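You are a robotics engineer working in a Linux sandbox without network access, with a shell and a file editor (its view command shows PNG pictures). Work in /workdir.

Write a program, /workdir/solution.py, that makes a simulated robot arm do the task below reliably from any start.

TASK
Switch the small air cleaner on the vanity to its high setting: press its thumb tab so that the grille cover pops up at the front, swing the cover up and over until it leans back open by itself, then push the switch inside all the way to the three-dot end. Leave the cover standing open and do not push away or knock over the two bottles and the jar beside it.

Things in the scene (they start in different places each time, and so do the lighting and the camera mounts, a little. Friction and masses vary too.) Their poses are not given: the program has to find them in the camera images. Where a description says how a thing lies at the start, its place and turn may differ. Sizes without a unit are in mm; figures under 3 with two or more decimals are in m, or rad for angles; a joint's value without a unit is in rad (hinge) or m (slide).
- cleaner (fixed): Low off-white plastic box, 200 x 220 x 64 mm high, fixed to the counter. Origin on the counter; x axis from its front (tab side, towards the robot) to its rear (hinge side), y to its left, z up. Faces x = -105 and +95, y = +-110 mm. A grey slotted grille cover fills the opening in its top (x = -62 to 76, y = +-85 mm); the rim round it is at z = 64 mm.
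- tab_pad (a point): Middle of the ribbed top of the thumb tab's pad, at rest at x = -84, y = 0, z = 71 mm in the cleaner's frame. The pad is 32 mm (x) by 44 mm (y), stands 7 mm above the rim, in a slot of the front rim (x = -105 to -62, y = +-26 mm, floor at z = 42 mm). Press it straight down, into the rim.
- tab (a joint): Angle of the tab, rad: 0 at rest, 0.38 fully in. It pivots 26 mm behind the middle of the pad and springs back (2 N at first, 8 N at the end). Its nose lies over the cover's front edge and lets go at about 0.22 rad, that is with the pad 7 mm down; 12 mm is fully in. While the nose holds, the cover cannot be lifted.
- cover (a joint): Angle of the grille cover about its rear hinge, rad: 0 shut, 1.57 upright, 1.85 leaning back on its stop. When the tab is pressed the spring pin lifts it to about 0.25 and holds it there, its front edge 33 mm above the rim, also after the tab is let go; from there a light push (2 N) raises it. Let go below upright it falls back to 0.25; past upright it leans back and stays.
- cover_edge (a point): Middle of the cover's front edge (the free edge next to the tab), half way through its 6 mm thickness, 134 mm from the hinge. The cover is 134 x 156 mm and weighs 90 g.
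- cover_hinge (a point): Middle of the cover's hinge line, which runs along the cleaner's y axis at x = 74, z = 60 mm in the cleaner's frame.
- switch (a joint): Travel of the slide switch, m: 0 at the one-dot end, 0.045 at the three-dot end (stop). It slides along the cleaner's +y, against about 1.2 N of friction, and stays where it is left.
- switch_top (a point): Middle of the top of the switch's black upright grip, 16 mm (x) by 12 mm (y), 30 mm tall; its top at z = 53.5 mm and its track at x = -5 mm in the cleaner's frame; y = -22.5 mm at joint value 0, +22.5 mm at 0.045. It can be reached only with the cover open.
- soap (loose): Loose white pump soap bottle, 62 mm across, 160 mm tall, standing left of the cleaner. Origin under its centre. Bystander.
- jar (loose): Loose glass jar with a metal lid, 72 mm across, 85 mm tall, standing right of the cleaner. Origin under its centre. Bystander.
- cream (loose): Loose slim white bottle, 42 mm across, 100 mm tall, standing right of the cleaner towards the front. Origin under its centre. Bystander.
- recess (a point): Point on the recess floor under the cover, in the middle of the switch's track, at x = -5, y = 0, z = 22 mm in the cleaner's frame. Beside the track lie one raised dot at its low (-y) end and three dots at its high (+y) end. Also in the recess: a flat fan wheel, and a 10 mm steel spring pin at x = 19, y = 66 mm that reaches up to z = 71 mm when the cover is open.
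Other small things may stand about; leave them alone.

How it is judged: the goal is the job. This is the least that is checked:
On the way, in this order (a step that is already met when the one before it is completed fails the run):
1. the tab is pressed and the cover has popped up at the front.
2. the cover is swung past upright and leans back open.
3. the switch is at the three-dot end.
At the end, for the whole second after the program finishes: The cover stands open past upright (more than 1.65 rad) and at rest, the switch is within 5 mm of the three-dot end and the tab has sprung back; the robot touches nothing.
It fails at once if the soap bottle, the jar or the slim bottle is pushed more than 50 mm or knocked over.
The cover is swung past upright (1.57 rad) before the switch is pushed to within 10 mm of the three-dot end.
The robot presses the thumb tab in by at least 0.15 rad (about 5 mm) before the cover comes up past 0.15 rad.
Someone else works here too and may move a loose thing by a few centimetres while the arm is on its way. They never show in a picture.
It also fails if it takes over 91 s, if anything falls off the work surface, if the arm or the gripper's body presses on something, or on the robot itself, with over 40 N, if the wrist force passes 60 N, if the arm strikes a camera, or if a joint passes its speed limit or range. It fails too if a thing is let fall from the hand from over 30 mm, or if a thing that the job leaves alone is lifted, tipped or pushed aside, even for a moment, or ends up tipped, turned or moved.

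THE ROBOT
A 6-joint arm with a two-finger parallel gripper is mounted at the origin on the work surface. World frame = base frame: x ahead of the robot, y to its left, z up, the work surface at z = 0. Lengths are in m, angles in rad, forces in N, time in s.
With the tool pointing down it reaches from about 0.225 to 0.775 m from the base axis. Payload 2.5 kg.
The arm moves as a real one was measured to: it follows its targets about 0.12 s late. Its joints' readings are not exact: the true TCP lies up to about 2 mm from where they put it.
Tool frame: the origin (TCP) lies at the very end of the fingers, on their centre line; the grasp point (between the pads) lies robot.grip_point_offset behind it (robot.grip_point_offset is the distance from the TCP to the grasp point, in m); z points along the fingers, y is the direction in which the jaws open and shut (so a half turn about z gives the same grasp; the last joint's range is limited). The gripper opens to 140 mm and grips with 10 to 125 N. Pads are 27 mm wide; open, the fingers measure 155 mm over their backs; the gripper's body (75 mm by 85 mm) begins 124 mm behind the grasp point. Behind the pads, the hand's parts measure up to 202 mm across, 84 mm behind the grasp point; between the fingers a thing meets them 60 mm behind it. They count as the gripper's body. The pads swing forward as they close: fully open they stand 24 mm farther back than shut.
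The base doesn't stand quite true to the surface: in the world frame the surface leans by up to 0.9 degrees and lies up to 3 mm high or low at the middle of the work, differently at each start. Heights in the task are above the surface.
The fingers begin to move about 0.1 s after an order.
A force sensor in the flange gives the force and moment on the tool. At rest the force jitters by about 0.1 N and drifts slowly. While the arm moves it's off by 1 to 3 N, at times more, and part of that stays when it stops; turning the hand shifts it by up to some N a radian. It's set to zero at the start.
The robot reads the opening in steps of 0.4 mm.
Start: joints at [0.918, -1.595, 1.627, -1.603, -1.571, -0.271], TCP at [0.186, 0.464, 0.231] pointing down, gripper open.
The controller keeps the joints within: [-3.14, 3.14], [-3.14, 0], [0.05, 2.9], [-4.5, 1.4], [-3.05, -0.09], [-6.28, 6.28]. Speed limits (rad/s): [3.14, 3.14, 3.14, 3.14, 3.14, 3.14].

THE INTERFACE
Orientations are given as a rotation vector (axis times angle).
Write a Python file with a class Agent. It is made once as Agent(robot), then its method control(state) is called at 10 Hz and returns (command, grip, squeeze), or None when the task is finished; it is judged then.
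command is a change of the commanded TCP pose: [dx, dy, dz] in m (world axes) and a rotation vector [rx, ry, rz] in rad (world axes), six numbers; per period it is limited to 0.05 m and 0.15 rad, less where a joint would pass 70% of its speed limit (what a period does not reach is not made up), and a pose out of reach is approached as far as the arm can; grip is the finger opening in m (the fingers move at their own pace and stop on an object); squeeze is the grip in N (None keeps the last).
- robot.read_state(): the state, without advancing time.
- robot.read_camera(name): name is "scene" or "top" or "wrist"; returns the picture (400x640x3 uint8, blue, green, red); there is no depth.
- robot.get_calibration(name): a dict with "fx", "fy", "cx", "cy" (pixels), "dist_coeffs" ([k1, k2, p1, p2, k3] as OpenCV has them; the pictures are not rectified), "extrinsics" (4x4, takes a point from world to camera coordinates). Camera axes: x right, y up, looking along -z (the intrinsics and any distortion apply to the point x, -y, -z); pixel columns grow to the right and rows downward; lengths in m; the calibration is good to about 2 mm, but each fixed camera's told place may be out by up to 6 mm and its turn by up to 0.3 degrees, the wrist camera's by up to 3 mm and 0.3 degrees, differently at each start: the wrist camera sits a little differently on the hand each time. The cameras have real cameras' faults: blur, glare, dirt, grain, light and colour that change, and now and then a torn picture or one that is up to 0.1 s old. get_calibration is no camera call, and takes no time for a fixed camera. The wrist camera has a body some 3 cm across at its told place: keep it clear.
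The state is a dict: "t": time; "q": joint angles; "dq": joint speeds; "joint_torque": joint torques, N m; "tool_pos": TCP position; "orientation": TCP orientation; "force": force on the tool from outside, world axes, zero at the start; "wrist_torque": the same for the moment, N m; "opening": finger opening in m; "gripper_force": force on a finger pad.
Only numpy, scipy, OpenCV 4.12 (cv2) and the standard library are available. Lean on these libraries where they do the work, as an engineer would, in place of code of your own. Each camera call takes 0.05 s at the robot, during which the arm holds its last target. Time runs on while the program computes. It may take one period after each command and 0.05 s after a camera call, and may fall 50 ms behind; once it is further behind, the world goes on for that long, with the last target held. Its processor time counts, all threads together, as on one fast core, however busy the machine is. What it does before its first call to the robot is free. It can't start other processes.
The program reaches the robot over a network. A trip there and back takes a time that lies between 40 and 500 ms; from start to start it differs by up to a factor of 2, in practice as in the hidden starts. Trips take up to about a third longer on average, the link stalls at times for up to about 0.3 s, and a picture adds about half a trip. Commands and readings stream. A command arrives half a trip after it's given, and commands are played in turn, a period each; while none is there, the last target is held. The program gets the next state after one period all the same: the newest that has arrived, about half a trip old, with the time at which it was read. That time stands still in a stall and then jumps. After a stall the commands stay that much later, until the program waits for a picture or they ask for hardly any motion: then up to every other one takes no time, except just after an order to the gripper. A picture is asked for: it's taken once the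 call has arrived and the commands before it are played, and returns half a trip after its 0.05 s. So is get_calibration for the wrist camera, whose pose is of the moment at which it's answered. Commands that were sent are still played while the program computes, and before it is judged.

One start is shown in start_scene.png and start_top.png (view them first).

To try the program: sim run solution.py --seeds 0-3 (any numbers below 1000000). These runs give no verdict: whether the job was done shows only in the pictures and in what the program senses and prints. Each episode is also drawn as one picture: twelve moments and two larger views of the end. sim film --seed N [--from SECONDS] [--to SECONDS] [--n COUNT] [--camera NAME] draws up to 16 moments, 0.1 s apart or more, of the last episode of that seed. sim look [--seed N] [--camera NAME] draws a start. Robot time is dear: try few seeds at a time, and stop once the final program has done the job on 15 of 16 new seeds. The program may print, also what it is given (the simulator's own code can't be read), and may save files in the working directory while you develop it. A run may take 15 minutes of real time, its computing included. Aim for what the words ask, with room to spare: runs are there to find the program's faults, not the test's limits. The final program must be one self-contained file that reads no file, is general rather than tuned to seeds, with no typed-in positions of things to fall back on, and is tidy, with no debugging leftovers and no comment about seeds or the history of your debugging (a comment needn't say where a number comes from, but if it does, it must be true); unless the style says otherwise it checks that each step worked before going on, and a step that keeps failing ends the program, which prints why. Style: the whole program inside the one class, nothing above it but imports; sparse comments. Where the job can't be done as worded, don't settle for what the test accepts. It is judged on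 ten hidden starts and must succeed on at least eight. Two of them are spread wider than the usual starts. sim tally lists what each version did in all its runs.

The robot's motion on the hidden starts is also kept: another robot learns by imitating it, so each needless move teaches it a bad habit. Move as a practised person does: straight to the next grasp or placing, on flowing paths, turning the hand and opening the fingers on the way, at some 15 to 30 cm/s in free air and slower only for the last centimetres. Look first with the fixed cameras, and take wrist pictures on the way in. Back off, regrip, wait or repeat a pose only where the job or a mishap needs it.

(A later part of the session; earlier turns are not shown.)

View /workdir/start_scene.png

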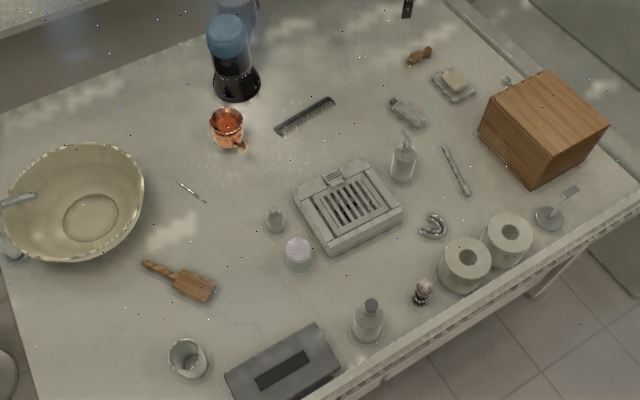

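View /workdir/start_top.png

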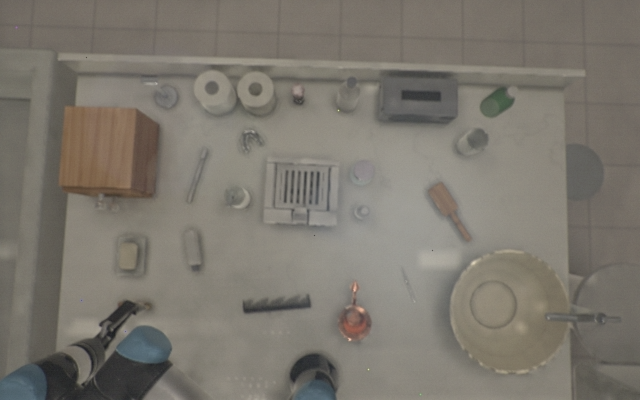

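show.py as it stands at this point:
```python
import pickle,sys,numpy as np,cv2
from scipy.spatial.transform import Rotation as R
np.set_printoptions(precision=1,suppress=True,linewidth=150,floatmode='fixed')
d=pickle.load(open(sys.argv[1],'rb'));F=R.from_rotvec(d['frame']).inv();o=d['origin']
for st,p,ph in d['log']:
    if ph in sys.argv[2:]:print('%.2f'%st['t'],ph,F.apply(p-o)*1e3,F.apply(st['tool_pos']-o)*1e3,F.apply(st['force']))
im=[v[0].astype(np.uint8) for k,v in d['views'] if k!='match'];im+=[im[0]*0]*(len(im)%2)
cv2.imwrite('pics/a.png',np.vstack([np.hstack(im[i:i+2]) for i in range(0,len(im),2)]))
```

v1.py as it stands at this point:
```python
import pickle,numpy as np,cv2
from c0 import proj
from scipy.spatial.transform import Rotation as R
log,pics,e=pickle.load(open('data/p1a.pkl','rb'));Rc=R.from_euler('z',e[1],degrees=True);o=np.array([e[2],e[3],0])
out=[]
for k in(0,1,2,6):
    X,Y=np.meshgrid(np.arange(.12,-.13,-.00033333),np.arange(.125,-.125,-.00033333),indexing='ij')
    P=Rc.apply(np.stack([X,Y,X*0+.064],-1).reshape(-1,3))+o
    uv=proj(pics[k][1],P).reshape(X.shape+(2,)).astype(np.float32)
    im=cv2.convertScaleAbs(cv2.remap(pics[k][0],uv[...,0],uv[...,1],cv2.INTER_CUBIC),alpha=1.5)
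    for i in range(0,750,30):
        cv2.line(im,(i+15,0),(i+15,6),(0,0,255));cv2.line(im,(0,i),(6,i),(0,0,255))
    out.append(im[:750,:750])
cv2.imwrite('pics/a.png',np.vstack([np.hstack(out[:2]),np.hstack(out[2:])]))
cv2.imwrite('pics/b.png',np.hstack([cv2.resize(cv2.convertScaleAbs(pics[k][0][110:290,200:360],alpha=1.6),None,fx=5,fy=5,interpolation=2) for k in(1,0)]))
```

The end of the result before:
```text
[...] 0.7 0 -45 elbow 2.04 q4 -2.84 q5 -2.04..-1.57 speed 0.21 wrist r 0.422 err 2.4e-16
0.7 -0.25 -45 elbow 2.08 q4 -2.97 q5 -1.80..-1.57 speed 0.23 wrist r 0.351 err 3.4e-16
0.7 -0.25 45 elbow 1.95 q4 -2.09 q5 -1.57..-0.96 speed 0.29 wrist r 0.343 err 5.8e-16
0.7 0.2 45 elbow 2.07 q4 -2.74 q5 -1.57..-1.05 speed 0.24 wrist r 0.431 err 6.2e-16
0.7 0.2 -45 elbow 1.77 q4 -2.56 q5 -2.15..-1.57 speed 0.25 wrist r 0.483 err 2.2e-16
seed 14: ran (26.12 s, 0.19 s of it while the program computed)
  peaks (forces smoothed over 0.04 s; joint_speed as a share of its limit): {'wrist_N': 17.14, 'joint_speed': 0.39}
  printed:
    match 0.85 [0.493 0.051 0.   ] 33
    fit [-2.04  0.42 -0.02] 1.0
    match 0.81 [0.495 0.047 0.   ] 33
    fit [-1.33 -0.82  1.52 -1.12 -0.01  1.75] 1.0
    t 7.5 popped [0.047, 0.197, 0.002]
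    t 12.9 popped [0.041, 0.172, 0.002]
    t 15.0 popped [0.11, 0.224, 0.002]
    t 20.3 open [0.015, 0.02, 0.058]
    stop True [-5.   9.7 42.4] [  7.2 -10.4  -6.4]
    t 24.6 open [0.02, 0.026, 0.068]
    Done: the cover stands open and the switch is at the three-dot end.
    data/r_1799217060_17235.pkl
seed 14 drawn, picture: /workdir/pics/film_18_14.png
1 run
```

```bash
cd /workdir; cat solution.py; awk 'length>115' solution.py
```

```text
import cv2
import numpy as np
from scipy.interpolate import PchipInterpolator
from scipy.optimize import least_squares
from scipy.spatial.transform import Rotation, Slerp


class Agent:
    """Works the cleaner with shut fingers that lean towards its hinge.

    Points in the cleaner's frame and on the tool are in mm, world points in m.
    """

    class Failed(Exception):
        pass

    PERIOD = 0.1
    ACCEL = 450.0
    SQUEEZE = 60.0
    FORCE_LIMIT = 35.0
    TRIES = 3

    TILT = np.radians(35)
    # From the TCP to the fingertips' upper corner; the lower corner lies opposite.
    CORNER = 13.5 * np.array([np.cos(TILT), 0, np.sin(TILT)])

    COVER_TOP = 63.0
    SLOTS = np.arange(-47.5, 48, 19)
    HINGE = np.array([74.0, 0, 60])
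    COVER_RESTS = {"shut": 0.0, "popped": 0.25, "open": 1.85}
    PAD = np.array([-85.0, 0, 71])
    OVER_TAB = np.array([-78.0, 0, 112])
    LANE = -40.0
    OVER_SWITCH = np.array([-12.0, -42, 100])
    SWITCH_END = np.array([-5.0, 9, 42])

    def __init__(self, robot):
        cv2.setNumThreads(1)
        self.robot = robot
        self.slats = self.sample_lines(self.slat_lines())
        self.grille = self.sample_lines(self.slat_lines() + self.seam_lines())
        self.template = self.draw_template()
        self.plan = self.job()

    def control(self, state):
        self.state = state
        try:
            return next(self.plan, None)
        except self.Failed as why:
            print(f"Stopped: {why}")
            return None

    # The job

    def job(self):
        self.pos = np.array(self.state["tool_pos"])
        self.rot = Rotation.from_rotvec(self.state["orientation"])
        self.find_cleaner()
        self.calibrate_wrist()
        yield from self.approach()
        yield from self.locate_cleaner()
        yield from self.open_cover()
        yield from self.push_switch()
        if (yield from self.see_cover()) != "open":
            raise self.Failed("the cover has not stayed open")
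        print("Done: the cover stands open and the switch is at the three-dot end.")

    def approach(self):
        start = self.local(self.pos)
        # Stay above the soap bottle until the hand is over the cleaner.
        knee = self.OVER_TAB + [0, 0, start[2] + 15 - self.OVER_TAB[2]]
        side = start - knee
        bend = knee + side * min(0.5, 130 / np.linalg.norm(side))
        u = np.linspace(0, 1, 7)[:, None]
        curve = (1 - u) ** 2 * bend + 2 * u * (1 - u) * knee + u ** 2 * self.OVER_TAB
        yield from self.follow([(p, 280) for p in curve], self.hand_rotation(), limit=np.inf)

    def open_cover(self):
        cover = "shut"
        for attempt in range(self.TRIES):
            if cover == "shut":
                yield from self.pop_cover()
            yield from self.swing_cover(reach=1.5 * attempt)
            if (yield from self.see_cover()) == "open":
                return
            yield from self.follow([([-45, -30, 130], 120), ([-80, -10, 125], 100), (self.OVER_TAB, 80)])
            cover = yield from self.see_cover()
            if cover == "open":
                yield from self.follow([(self.OVER_SWITCH, 150)])
                return
        raise self.Failed("the cover does not stay open")

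    def pop_cover(self):
        # The pad swings forwards as it sinks; fingers that don't go with it jam it.
        touch = self.PAD + self.CORNER
        sink = np.array([-1.0, 0, -1])
        path = [(touch + [4, 0, 13], 70), (touch - 3 * sink, 35), (touch, 25), (touch + 3 * sink, 25)]
        for attempt in range(self.TRIES):
            path.append((touch + (10.2 + 1.5 * attempt) * sink, 20))
            free = yield from self.follow(path, limit=20)
            if (yield from self.see_cover()) == "popped":
                # A deeper press than planned means that the cleaner stands lower than it looked.
                self.origin = self.world([0, 0, -1.5 * attempt])
                return
            path = []
            if not free:
                break
        yield from self.follow([(touch, 40), (self.OVER_TAB, 100)], limit=np.inf)
        raise self.Failed("the cover does not pop up when the tab is pressed")

    def swing_cover(self, reach):
        # Beside the tab there is room to get the upper corner under the cover's edge.
        off_tab = self.PAD + self.CORNER + [0, 0, 4]
        hook = np.array([-51.8 + reach, self.LANE, 82.2]) - self.CORNER
        path = [(off_tab + [-1, -2, 0], 50), (off_tab + [1, -18, 2], 80),
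                (off_tab + [3, -35, 0], 50), (hook + [-5, 0, 0.5], 30), (hook, 20)]
        arm = hook + self.CORNER - self.HINGE
        first, radius = np.arctan2(arm[2], -arm[0]), np.hypot(arm[0], arm[2])
        for angle in np.r_[first + 0.06, np.linspace(first + 0.15, 1.68, 12)]:
            r = np.interp(angle, [first + 0.1, 0.9], [radius, 120])
            corner = self.HINGE + [-r * np.cos(angle), self.LANE, r * np.sin(angle)]
            path.append((corner - self.CORNER, np.interp(angle, [first, 0.6, 1.3, 1.68], [30, 160, 160, 70])))
        if not (yield from self.follow(path)):
            raise self.Failed("the cover is stuck")
        yield from self.follow([([20, -41, 145], 200), (self.OVER_SWITCH, 200)])

    def push_switch(self):
        end = self.SWITCH_END
        for attempt in range(self.TRIES):
            if attempt:
                yield from self.follow([(self.OVER_SWITCH, 150)])
            idle = self.state["force"]
            path = [(end + [0, -52, 22], 110), (end + [0, -51, 5], 60), (end + [0, -44, 0], 40),
                    (end + [0, -25, 0], 70), (end + [0, -6, 0], 40)]
            for extra in (2, 4, 6):
                yield from self.follow(path + [(end + [0, extra, 0], 20)], limit=20)
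                stopped = yield from self.feel_stop(idle)
                path = []
                if stopped:
                    break
            at = self.local(self.state["tool_pos"])
            yield from self.follow([(at + [0, -3, 2], 40), (at + [0, -6, 25], 150), (at + [-10, -6, 75], 200)],
                                   limit=np.inf)
            if stopped and -2.5 < at[1] - end[1] < 5:
                return
        raise self.Failed("the switch's stop is not felt at the three-dot end")

    def feel_stop(self, idle):
        """Let the arm catch up; True once the fingers press on the switch harder than its friction."""
        for _ in range(20):
            before = self.state
            yield self.step(self.pos, self.rot)
            dt = self.state["t"] - before["t"]
            moved = np.linalg.norm(self.state["tool_pos"] - before["tool_pos"])
            push = -self.frame.inv().apply(self.state["force"] - idle)[1]
            if push > 5 and moved < 0.015 * dt:
                return True
            if dt > 0.05 and moved < 0.001 * dt and np.linalg.norm(self.state["tool_pos"] - self.pos) < 0.0012:
                break
        return False

    # Motion

    def world(self, points):
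        return self.origin + self.frame.apply(np.asarray(points) / 1000)

    def local(self, point):
        return 1000 * self.frame.inv().apply(point - self.origin)

    def hand_rotation(self):
        return self.frame * Rotation.from_euler("xy", [np.pi, -self.TILT])

    def step(self, pos, rot):
        command = np.r_[pos - self.pos, (rot * self.rot.inv()).as_rotvec()]
        self.pos, self.rot = pos, rot
        return command, 0.0, self.SQUEEZE

    def follow(self, path, rot=None, limit=FORCE_LIMIT):
        """Run through (point, speed) pairs; stop and return False if the force grows by limit."""
        points = np.array([self.local(self.pos)] + [p for p, _ in path], float)
        knots = np.r_[0, np.cumsum(np.linalg.norm(np.diff(points, axis=0), axis=1) + 1e-3)]
        curve = PchipInterpolator(knots, points)
        s, ds = np.linspace(0, knots[-1], 400, retstep=True)
        speed = np.interp(s, knots[1:], [v for _, v in path])
        speed[[0, -1]] = 0
        room = 2 * self.ACCEL * ds * np.abs(np.arange(len(s))[:, None] - np.arange(len(s)))
        speed = np.sqrt((speed ** 2 + room).min(axis=1))
        time = np.r_[0, np.cumsum(2 * ds / (speed[1:] + speed[:-1]))]
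        count = int(np.ceil(time[-1] / self.PERIOD))
        u = np.linspace(0, 1, count + 1)[1:]
        targets = self.world(curve(np.interp(u * time[-1], time, s)))
        turn = Slerp([0, 1], Rotation.concatenate([self.rot, self.rot if rot is None else rot]))
        turns = turn(u * u * (3 - 2 * u))
        idle = self.state["force"]
        for i in range(count):
            if np.linalg.norm(self.state["force"] - idle) > limit:
                back = self.state["tool_pos"]
                for pos in np.linspace(self.pos, back, 2 + int(np.linalg.norm(back - self.pos) / 0.02))[1:]:
                    yield self.step(pos, self.rot)
                return False
            yield self.step(targets[i], turns[i])
        return True

    # Seeing

    def find_cleaner(self):
        for name in ("top", "scene") * 2:
            view = self.picture(name), self.robot.get_calibration(name)
            score, *pose = self.match(view, (0.55, 0), 0.42, 0.003, np.radians(np.arange(-87, 88, 3)))
            if score > 0.55:
                self.origin, self.frame = pose
                return
        raise self.Failed("the fixed cameras do not show the cleaner")

    def calibrate_wrist(self):
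        """Find how the camera sits on the hand from the outlines of the open pads."""
        lines = []
        for s in (-1, 1):
            lines += [((-11, 70 * s, -24), (11, 70 * s, -24), (0, s, 0), 12),
                      ((-12.7, 70 * s, -27), (-12.7, 70 * s, -45), (1, 0, 0), 6),
                      ((13.5, 72 * s, -24), (13.5, 75 * s, -24), (-1, 0, 0), 4)]
        edges = self.sample_lines(lines)
        self.wrist = dict(self.robot.get_calibration("wrist"))
        self.wrist["extrinsics"] = self.wrist["extrinsics"] @ self.tool_matrix(self.state)
        for _ in range(self.TRIES):
            view = self.picture("wrist"), self.wrist
            shift, share = self.fit(view, edges, lambda x, p: (p + x) / 1000, np.full(3, 0.1), (9, 4, 2, 2, 2))
            if share > 0.65 and np.abs(shift).max() < 6:
                self.wrist["extrinsics"][:3, 3] += self.wrist["extrinsics"][:3, :3] @ shift / 1000
                return
        print("The pads are not clear in the wrist picture; using the told camera mount.")

    def locate_cleaner(self):
        for _ in range(self.TRIES):
            view = yield from self.wrist_view()
            yaws = self.frame.as_euler("xyz")[2] + np.radians(np.arange(-6, 7, 2))
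            _, origin, frame = self.match(view, self.origin, 0.16, 0.002, yaws)
            top = np.array([0, 0, self.COVER_TOP])

            def place(x, points):
                turned = Rotation.from_rotvec(x[3:] / 100).apply(points - top)
                return origin + frame.apply(turned + top + x[:3]) / 1000

            x, share = self.fit(view, self.grille, place, np.array([0, 0, 0, 0.5, 0.5, 0]), (6, 3, 2, 2, 2))
            if share > 0.7 and abs(x[2]) < 10 and np.hypot(x[3], x[4]) < 4:
                self.origin = place(x, np.zeros(3))
                self.frame = frame * Rotation.from_rotvec(x[3:] / 100)
                return
        raise self.Failed("the wrist camera does not show the cleaner's grille")

    def see_cover(self):
        """Which of its resting places the cover is in; None if the pictures show it in none."""
        for _ in range(2):
            view = yield from self.wrist_view()
            scores = {name: max(self.cover_score(view, angle + d) for d in (-0.03, -0.015, 0, 0.015, 0.03))
                      for name, angle in self.COVER_RESTS.items()}
            best = max(scores, key=scores.get)
            if scores[best] > 0.03:
                return best
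        return None

    def cover_score(self, view, angle):
        turn = Rotation.from_rotvec([0, angle, 0])
        face = np.array([0, 0, -6 * (angle > np.pi / 2)]) - self.HINGE
        *_, drop = self.scan(view, self.slats, lambda p: self.world(self.HINGE + turn.apply(p + face)), 1)
        # What shows through the slots may be darker or brighter than the slats.
        along = np.clip(drop, -0.3, 0.3).reshape(-1, 8, drop.shape[1]).mean(axis=1)
        return np.median(np.abs(along).max(axis=1))

    def picture(self, name):
        grey = cv2.cvtColor(self.robot.read_camera(name), cv2.COLOR_BGR2GRAY)
        return cv2.GaussianBlur(grey.astype(np.float32), (0, 0), 0.7)

    def wrist_view(self):
        for _ in range(3):
            yield self.step(self.pos, self.rot)
        image = self.picture("wrist")
        self.state = self.robot.read_state()
        extrinsics = self.wrist["extrinsics"] @ np.linalg.inv(self.tool_matrix(self.state))
        return image, dict(self.wrist, extrinsics=extrinsics)

    @staticmethod
    def tool_matrix(state):
        matrix = np.eye(4)
        matrix[:3, :3] = Rotation.from_rotvec(state["orientation"]).as_matrix()
        matrix[:3, 3] = state["tool_pos"]
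        return matrix

    @staticmethod
    def project(cal, points):
        seen = (points @ cal["extrinsics"][:3, :3].T + cal["extrinsics"][:3, 3]) * [1, -1, -1]
        matrix = np.array([[cal["fx"], 0, cal["cx"]], [0, cal["fy"], cal["cy"]], [0, 0, 1]])
        return cv2.projectPoints(seen, np.zeros(3), np.zeros(3), matrix, np.asarray(cal["dist_coeffs"]))[0][:, 0]

    def draw_template(self):
        """The cleaner's top at 1 mm a pixel: x down the rows, y along the columns."""
        image = np.ones((261, 261), np.float32)
        marks = [(-44, 55, y - 4.5, y + 4.5, 0.3) for y in self.SLOTS]
        marks += [(-62, -60, -110, 110, 0.5), (74, 76, -110, 110, 0.6)]
        for s in (-1, 1):
            marks += [(-44, 55, 63 * s - 1, 63 * s + 1, 0.4), (-62, 76, 81.5 * s - 3.5, 81.5 * s + 3.5, 0.6),
                      (-105, -62, 24 * s - 2, 24 * s + 2, 0.5)]
        for x0, x1, y0, y1, shade in marks:
            image[int(130.5 + x0):int(130.5 + x1), int(130.5 + y0):int(130.5 + y1)] = shade
        return cv2.GaussianBlur(image, (0, 0), 1.5)

    def match(self, view, centre, span, cell, yaws):
        """Best (score, origin, frame) of the template in the picture, flattened onto the cover's plane."""
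        def detail(image):
            return cv2.GaussianBlur(image, (0, 0), 0.002 / cell) - cv2.GaussianBlur(image, (0, 0), 0.009 / cell)

        image, cal = view
        ticks = np.arange(-span, span, cell)
        x, y = np.meshgrid(centre[0] + ticks, centre[1] + ticks, indexing="ij")
        plane = np.c_[x.ravel(), y.ravel(), np.full(x.size, self.COVER_TOP / 1000)]
        pixels = self.project(cal, plane).reshape(*x.shape, 2).astype(np.float32)
        flat = cv2.remap(image, pixels, None, cv2.INTER_LINEAR, borderMode=cv2.BORDER_REPLICATE)
        flat = detail(np.log(flat + 10))
        half = round(0.108 / cell)
        found = []
        for yaw in yaws:
            warp = cv2.getRotationMatrix2D((130, 130), np.degrees(yaw), 0.001 / cell)
            warp[:, 2] += half - 130
            patch = detail(cv2.warpAffine(self.template, warp, (2 * half + 1,) * 2, borderValue=1))
            _, score, _, (col, row) = cv2.minMaxLoc(cv2.matchTemplate(flat, patch, cv2.TM_CCOEFF_NORMED))
            found.append((score, row + half, col + half, yaw))
        score, row, col, yaw = max(found)
        return score, np.array([x[row, col], y[row, col], 0]), Rotation.from_rotvec([0, 0, yaw])

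    def slat_lines(self):
        sides = [(y + 4.5 * s, -s) for y in self.SLOTS for s in (-1, 1)] + [(-78, -1), (78, 1)]
        return [((-38, y, self.COVER_TOP), (50, y, self.COVER_TOP), (0, dark, 0), 16) for y, dark in sides]

    def seam_lines(self):
        # The slots' rear ends are left out: their lit inner walls give false edges.
        z = self.COVER_TOP
        lines = [((-44, y - 2, z), (-44, y + 2, z), (1, 0, 0), 4) for y in self.SLOTS]
        for s in (-1, 1):
            lines += [((-60, 32 * s, z), (-60, 74 * s, z), (-1, 0, 0), 8),
                      ((75 + 1.2 * s, -70, z), (75 + 1.2 * s, 70, z), (-s, 0, 0), 16)]
            lines += [((-38, y + 1.2 * s, z), (50, y + 1.2 * s, z), (0, -s, 0), 16) for y in (-63, 63)]
        return lines

    @staticmethod
    def sample_lines(lines):
        """(start, end, direction to the dark side, count) lines as points, tangents and dark sides."""
        rows = [(p, np.subtract(b, a) / np.linalg.norm(np.subtract(b, a)), dark)
                for a, b, dark, count in lines for p in np.linspace(a, b, count)]
        return np.array(rows, float).transpose(1, 0, 2)

    def scan(self, view, edges, place, width):
        """Relative drops in brightness across the projected edges, up to width pixels to each side."""
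        image, cal = view
        points, tangents, darks = edges
        pixel, along, dark = (self.project(cal, place(points + d)) for d in (0, tangents, darks))
        normal = (along - pixel)[:, ::-1] * [1, -1]
        normal *= (np.sign(np.sum(normal * (dark - pixel), axis=1)) / np.linalg.norm(normal, axis=1))[:, None]
        offsets = np.arange(-width - 0.5, width + 0.6, 0.25)
        grid = (pixel[:, None] + normal[:, None] * offsets[:, None]).astype(np.float32)
        profile = cv2.remap(image, grid, None, cv2.INTER_CUBIC, borderMode=cv2.BORDER_REPLICATE)
        drop = (profile[:, :-4] - profile[:, 4:]) / (profile.mean(axis=1, keepdims=True) + 10)
        return pixel, normal, offsets[2:-2], drop

    def fit(self, view, edges, place, prior, widths):
        """Parameters x that lay place(x, edges) on the picture, and the share of points that agree."""
        x = np.zeros(len(prior))
        for width in widths:
            pixel, normal, offsets, drop = self.scan(view, edges, lambda p: place(x, p), width)
            peak = drop.max(axis=1)
            weight = np.maximum(drop - 0.7 * peak[:, None], 0) + 1e-9
            pixel = pixel + normal * (weight @ offsets / weight.sum(axis=1))[:, None]
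            clear = peak > 0.015

            def misses(x):
                return np.sum((self.project(view[1], place(x, edges[0])) - pixel) * normal, axis=1)

            trust = clear / np.hypot(1, 3 * misses(x) / width)
            x = least_squares(lambda x: np.r_[trust * misses(x), prior * x], x, method="lm").x
        return x, np.mean(clear & (np.abs(misses(x)) < 1))
```

```bash
cd /workdir; sim run solution.py --seeds 7001-7008
```

```text
seed 7001: ran (18.5 s, 0.29 s of it while the program computed)
  peaks (forces smoothed over 0.04 s; joint_speed as a share of its limit): {'wrist_N': 14.85, 'joint_speed': 0.34}
  printed:
    Done: the cover stands open and the switch is at the three-dot end.
seed 7002: ran (19.28 s, 0.3 s of it while the program computed)
  peaks (forces smoothed over 0.04 s; joint_speed as a share of its limit): {'wrist_N': 13.69, 'joint_speed': 0.35}
  printed:
    Done: the cover stands open and the switch is at the three-dot end.
seed 7003: ran (20.5 s, 0.18 s of it while the program computed)
  peaks (forces smoothed over 0.04 s; joint_speed as a share of its limit): {'wrist_N': 13.11, 'joint_speed': 0.28}
  printed:
    Done: the cover stands open and the switch is at the three-dot end.
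seed 7004: ran (18.43 s, 0.17 s of it while the program computed)
  peaks (forces smoothed over 0.04 s; joint_speed as a share of its limit): {'wrist_N': 12.2, 'joint_speed': 0.3}
  printed:
    Done: the cover stands open and the switch is at the three-dot end.
seed 7005: ran (18.76 s, 0.18 s of it while the program computed)
  peaks (forces smoothed over 0.04 s; joint_speed as a share of its limit): {'wrist_N': 10.97, 'joint_speed': 0.32}
  printed:
    Done: the cover stands open and the switch is at the three-dot end.
seed 7006: ran (19.67 s, 0.26 s of it while the program computed)
  peaks (forces smoothed over 0.04 s; joint_speed as a share of its limit): {'wrist_N': 14.2, 'joint_speed': 0.29}
  printed:
    Done: the cover stands open and the switch is at the three-dot end.
seed 7007: ran (19.52 s, 0.25 s of it while the program computed)
  peaks (forces smoothed over 0.04 s; joint_speed as a share of its limit): {'wrist_N': 10.75, 'joint_speed': 0.31}
  printed:
    Done: the cover stands open and the switch is at the three-dot end.
seed 7008: ran (17.78 s, 0.17 s of it while the program computed)
  peaks (forces smoothed over 0.04 s; joint_speed as a share of its limit): {'wrist_N': 11.1, 'joint_speed': 0.34}
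  printed:
    Done: the cover stands open and the switch is at the three-dot end.
seed 7001 drawn, picture: /workdir/pics/film_26_7001.png
seed 7002 drawn, picture: /workdir/pics/film_26_7002.png
seed 7003 drawn, picture: /workdir/pics/film_26_7003.png
seed 7004 drawn, picture: /workdir/pics/film_26_7004.png
seed 7005 drawn, picture: /workdir/pics/film_26_7005.png
seed 7006 drawn, picture: /workdir/pics/film_26_7006.png
seed 7007 drawn, picture: /workdir/pics/film_26_7007.png
seed 7008 drawn, picture: /workdir/pics/film_26_7008.png
8 run
```

```bash
cd /workdir; sim run solution.py --seeds 7009-7016 | grep -v drawn; python3 - <<'E'
import cv2,glob,numpy as np
W=[];T=[]
for s in range(7001,7017):
    im=cv2.imread(sorted(glob.glob('pics/film_*_%d.png'%s))[-1])
    t=cv2.resize(im[675+80:675+330,600+170:600+450],None,fx=1.45,fy=1.45,interpolation=2);cv2.putText(t,str(s),(3,18),0,.6,(0,0,255),2);T.append(t)
    a=np.hstack([im[20:190,60:270],im[450+20:450+190,900+60:900+270]]);cv2.putText(a,str(s),(3,165),0,.5,(0,0,255),2);W.append(a)
cv2.imwrite('pics/a.png',np.vstack([np.hstack(T[i:i+4]) for i in range(0,16,4)]))
cv2.imwrite('pics/b.png',np.vstack([np.hstack(W[i:i+4]) for i in range(0,16,4)]))
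E
sim tally
```

View /workdir/pics/a.png

View /workdir/pics/b.png

```text
seed 7009: ran (18.95 s, 0.16 s of it while the program computed)
  peaks (forces smoothed over 0.04 s; joint_speed as a share of its limit): {'wrist_N': 14.42, 'joint_speed': 0.33}
  printed:
    Done: the cover stands open and the switch is at the three-dot end.
seed 7010: ran (20.05 s, 0.16 s of it while the program computed)
  peaks (forces smoothed over 0.04 s; joint_speed as a share of its limit): {'wrist_N': 14.87, 'joint_speed': 0.31}
  printed:
    Done: the cover stands open and the switch is at the three-dot end.
seed 7011: ran (20.58 s, 0.27 s of it while the program computed)
  peaks (forces smoothed over 0.04 s; joint_speed as a share of its limit): {'wrist_N': 13.19, 'joint_speed': 0.31}
  printed:
    Done: the cover stands open and the switch is at the three-dot end.
seed 7012: ran (20.42 s, 0.15 s of it while the program computed)
  peaks (forces smoothed over 0.04 s; joint_speed as a share of its limit): {'wrist_N': 14.87, 'joint_speed': 0.3}
  printed:
    Done: the cover stands open and the switch is at the three-dot end.
seed 7013: ran (17.67 s, 0.16 s of it while the program computed)
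  peaks (forces smoothed over 0.04 s; joint_speed as a share of its limit): {'wrist_N': 11.37, 'joint_speed': 0.34}
  printed:
    Done: the cover stands open and the switch is at the three-dot end.
seed 7014: ran (18.69 s, 0.24 s of it while the program computed)
  peaks (forces smoothed over 0.04 s; joint_speed as a share of its limit): {'wrist_N': 13.42, 'joint_speed': 0.35}
  printed:
    Done: the cover stands open and the switch is at the three-dot end.
seed 7015: ran (19.62 s, 0.33 s of it while the program computed)
  peaks (forces smoothed over 0.04 s; joint_speed as a share of its limit): {'wrist_N': 14.29, 'joint_speed': 0.33}
  printed:
    Done: the cover stands open and the switch is at the three-dot end.
seed 7016: ran (19.02 s, 0.28 s of it while the program computed)
  peaks (forces smoothed over 0.04 s; joint_speed as a share of its limit): {'wrist_N': 11.7, 'joint_speed': 0.33}
  printed:
    Done: the cover stands open and the switch is at the three-dot end.
8 run
version 1, probe0.py: 4 runs, on seeds 0-3; peak wrist force 0 N, highest fall 0 mm, largest shift of a thing to be left alone 0 mm
version 2, probe1.py: 1 runs, on seeds 1; peak wrist force 53 N, highest fall 0 mm, largest shift of a thing to be left alone 0 mm
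version 3, dev.py: 1 runs, on seeds 1; peak wrist force 10 N, highest fall 0 mm, largest shift of a thing to be left alone 0 mm
version 4, dev.py: 1 runs, on seeds 2; peak wrist force 12 N, highest fall 0 mm, largest shift of a thing to be left alone 0 mm
version 5, dev.py: 4 runs, on seeds 3-6; peak wrist force 13 N, highest fall 0 mm, largest shift of a thing to be left alone 0 mm
version 6, dev.py: 6 runs, on seeds 10-11,25,31,44,48; peak wrist force 18 N, highest fall 0 mm, largest shift of a thing to be left alone 0 mm
version 7, miss.py: 1 runs, on seeds 14; peak wrist force 17 N, highest fall 0 mm, largest shift of a thing to be left alone 0 mm
version 8, solution.py as it stands: 16 runs, on seeds 7001-7016; peak wrist force 15 N, highest fall 0 mm, largest shift of a thing to be left alone 0 mm
```

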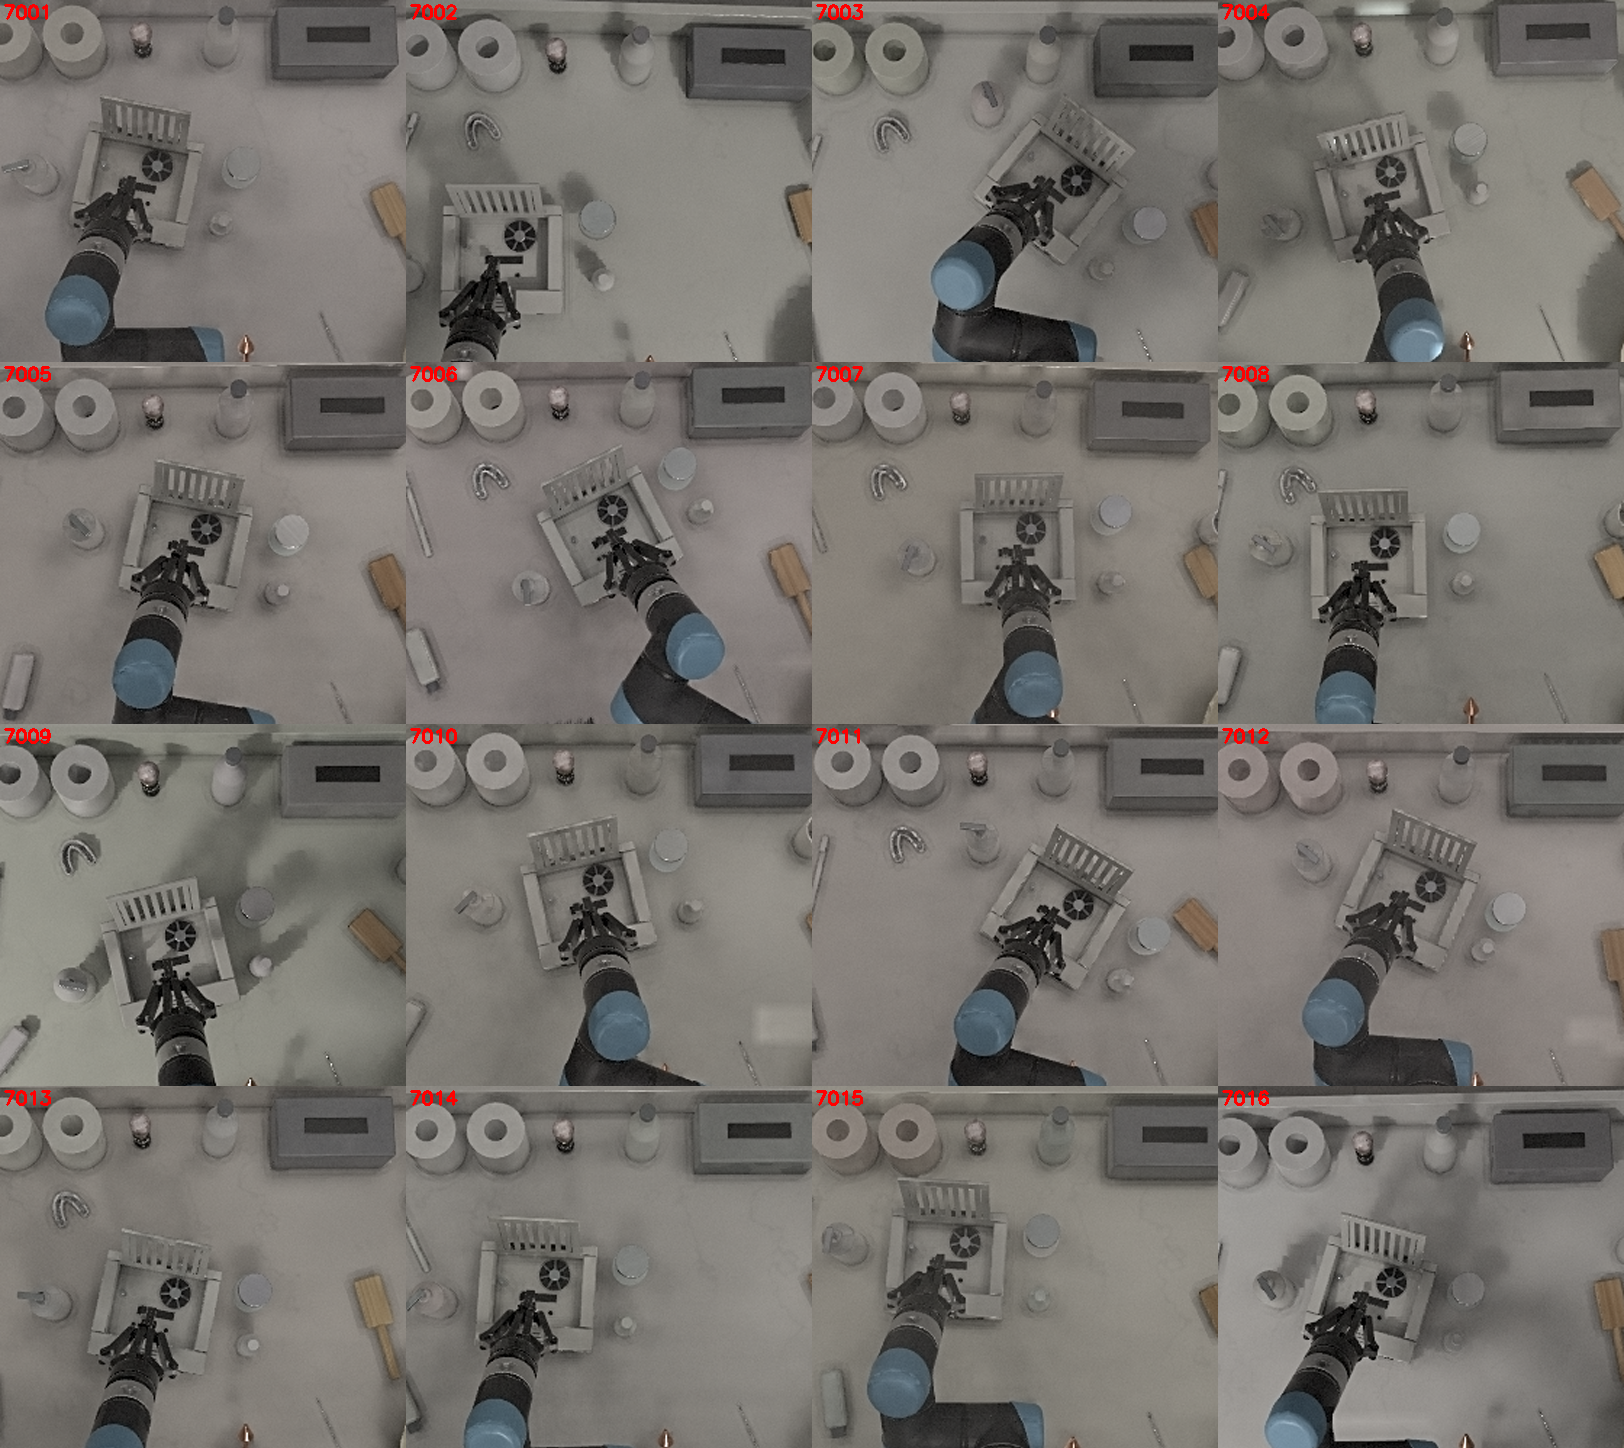

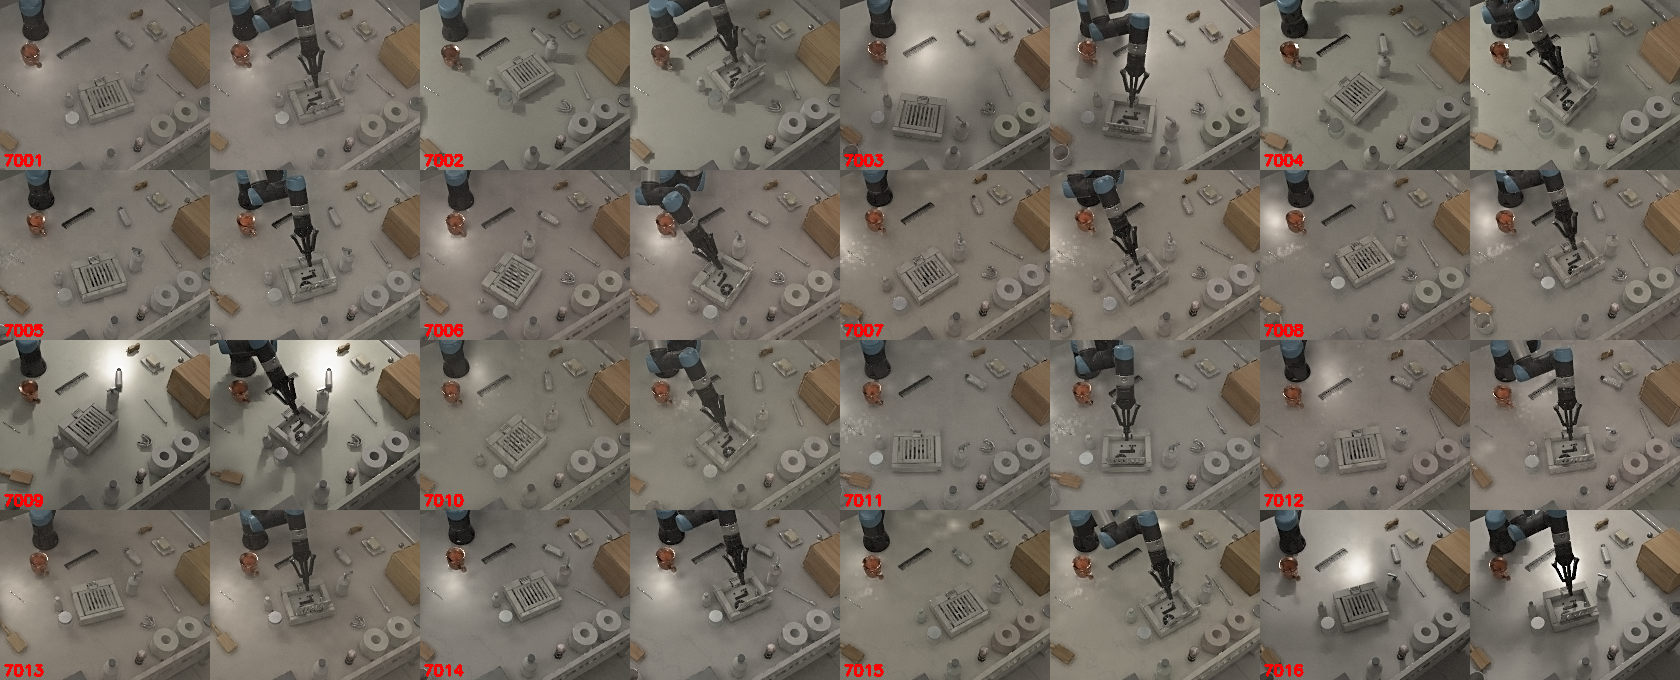

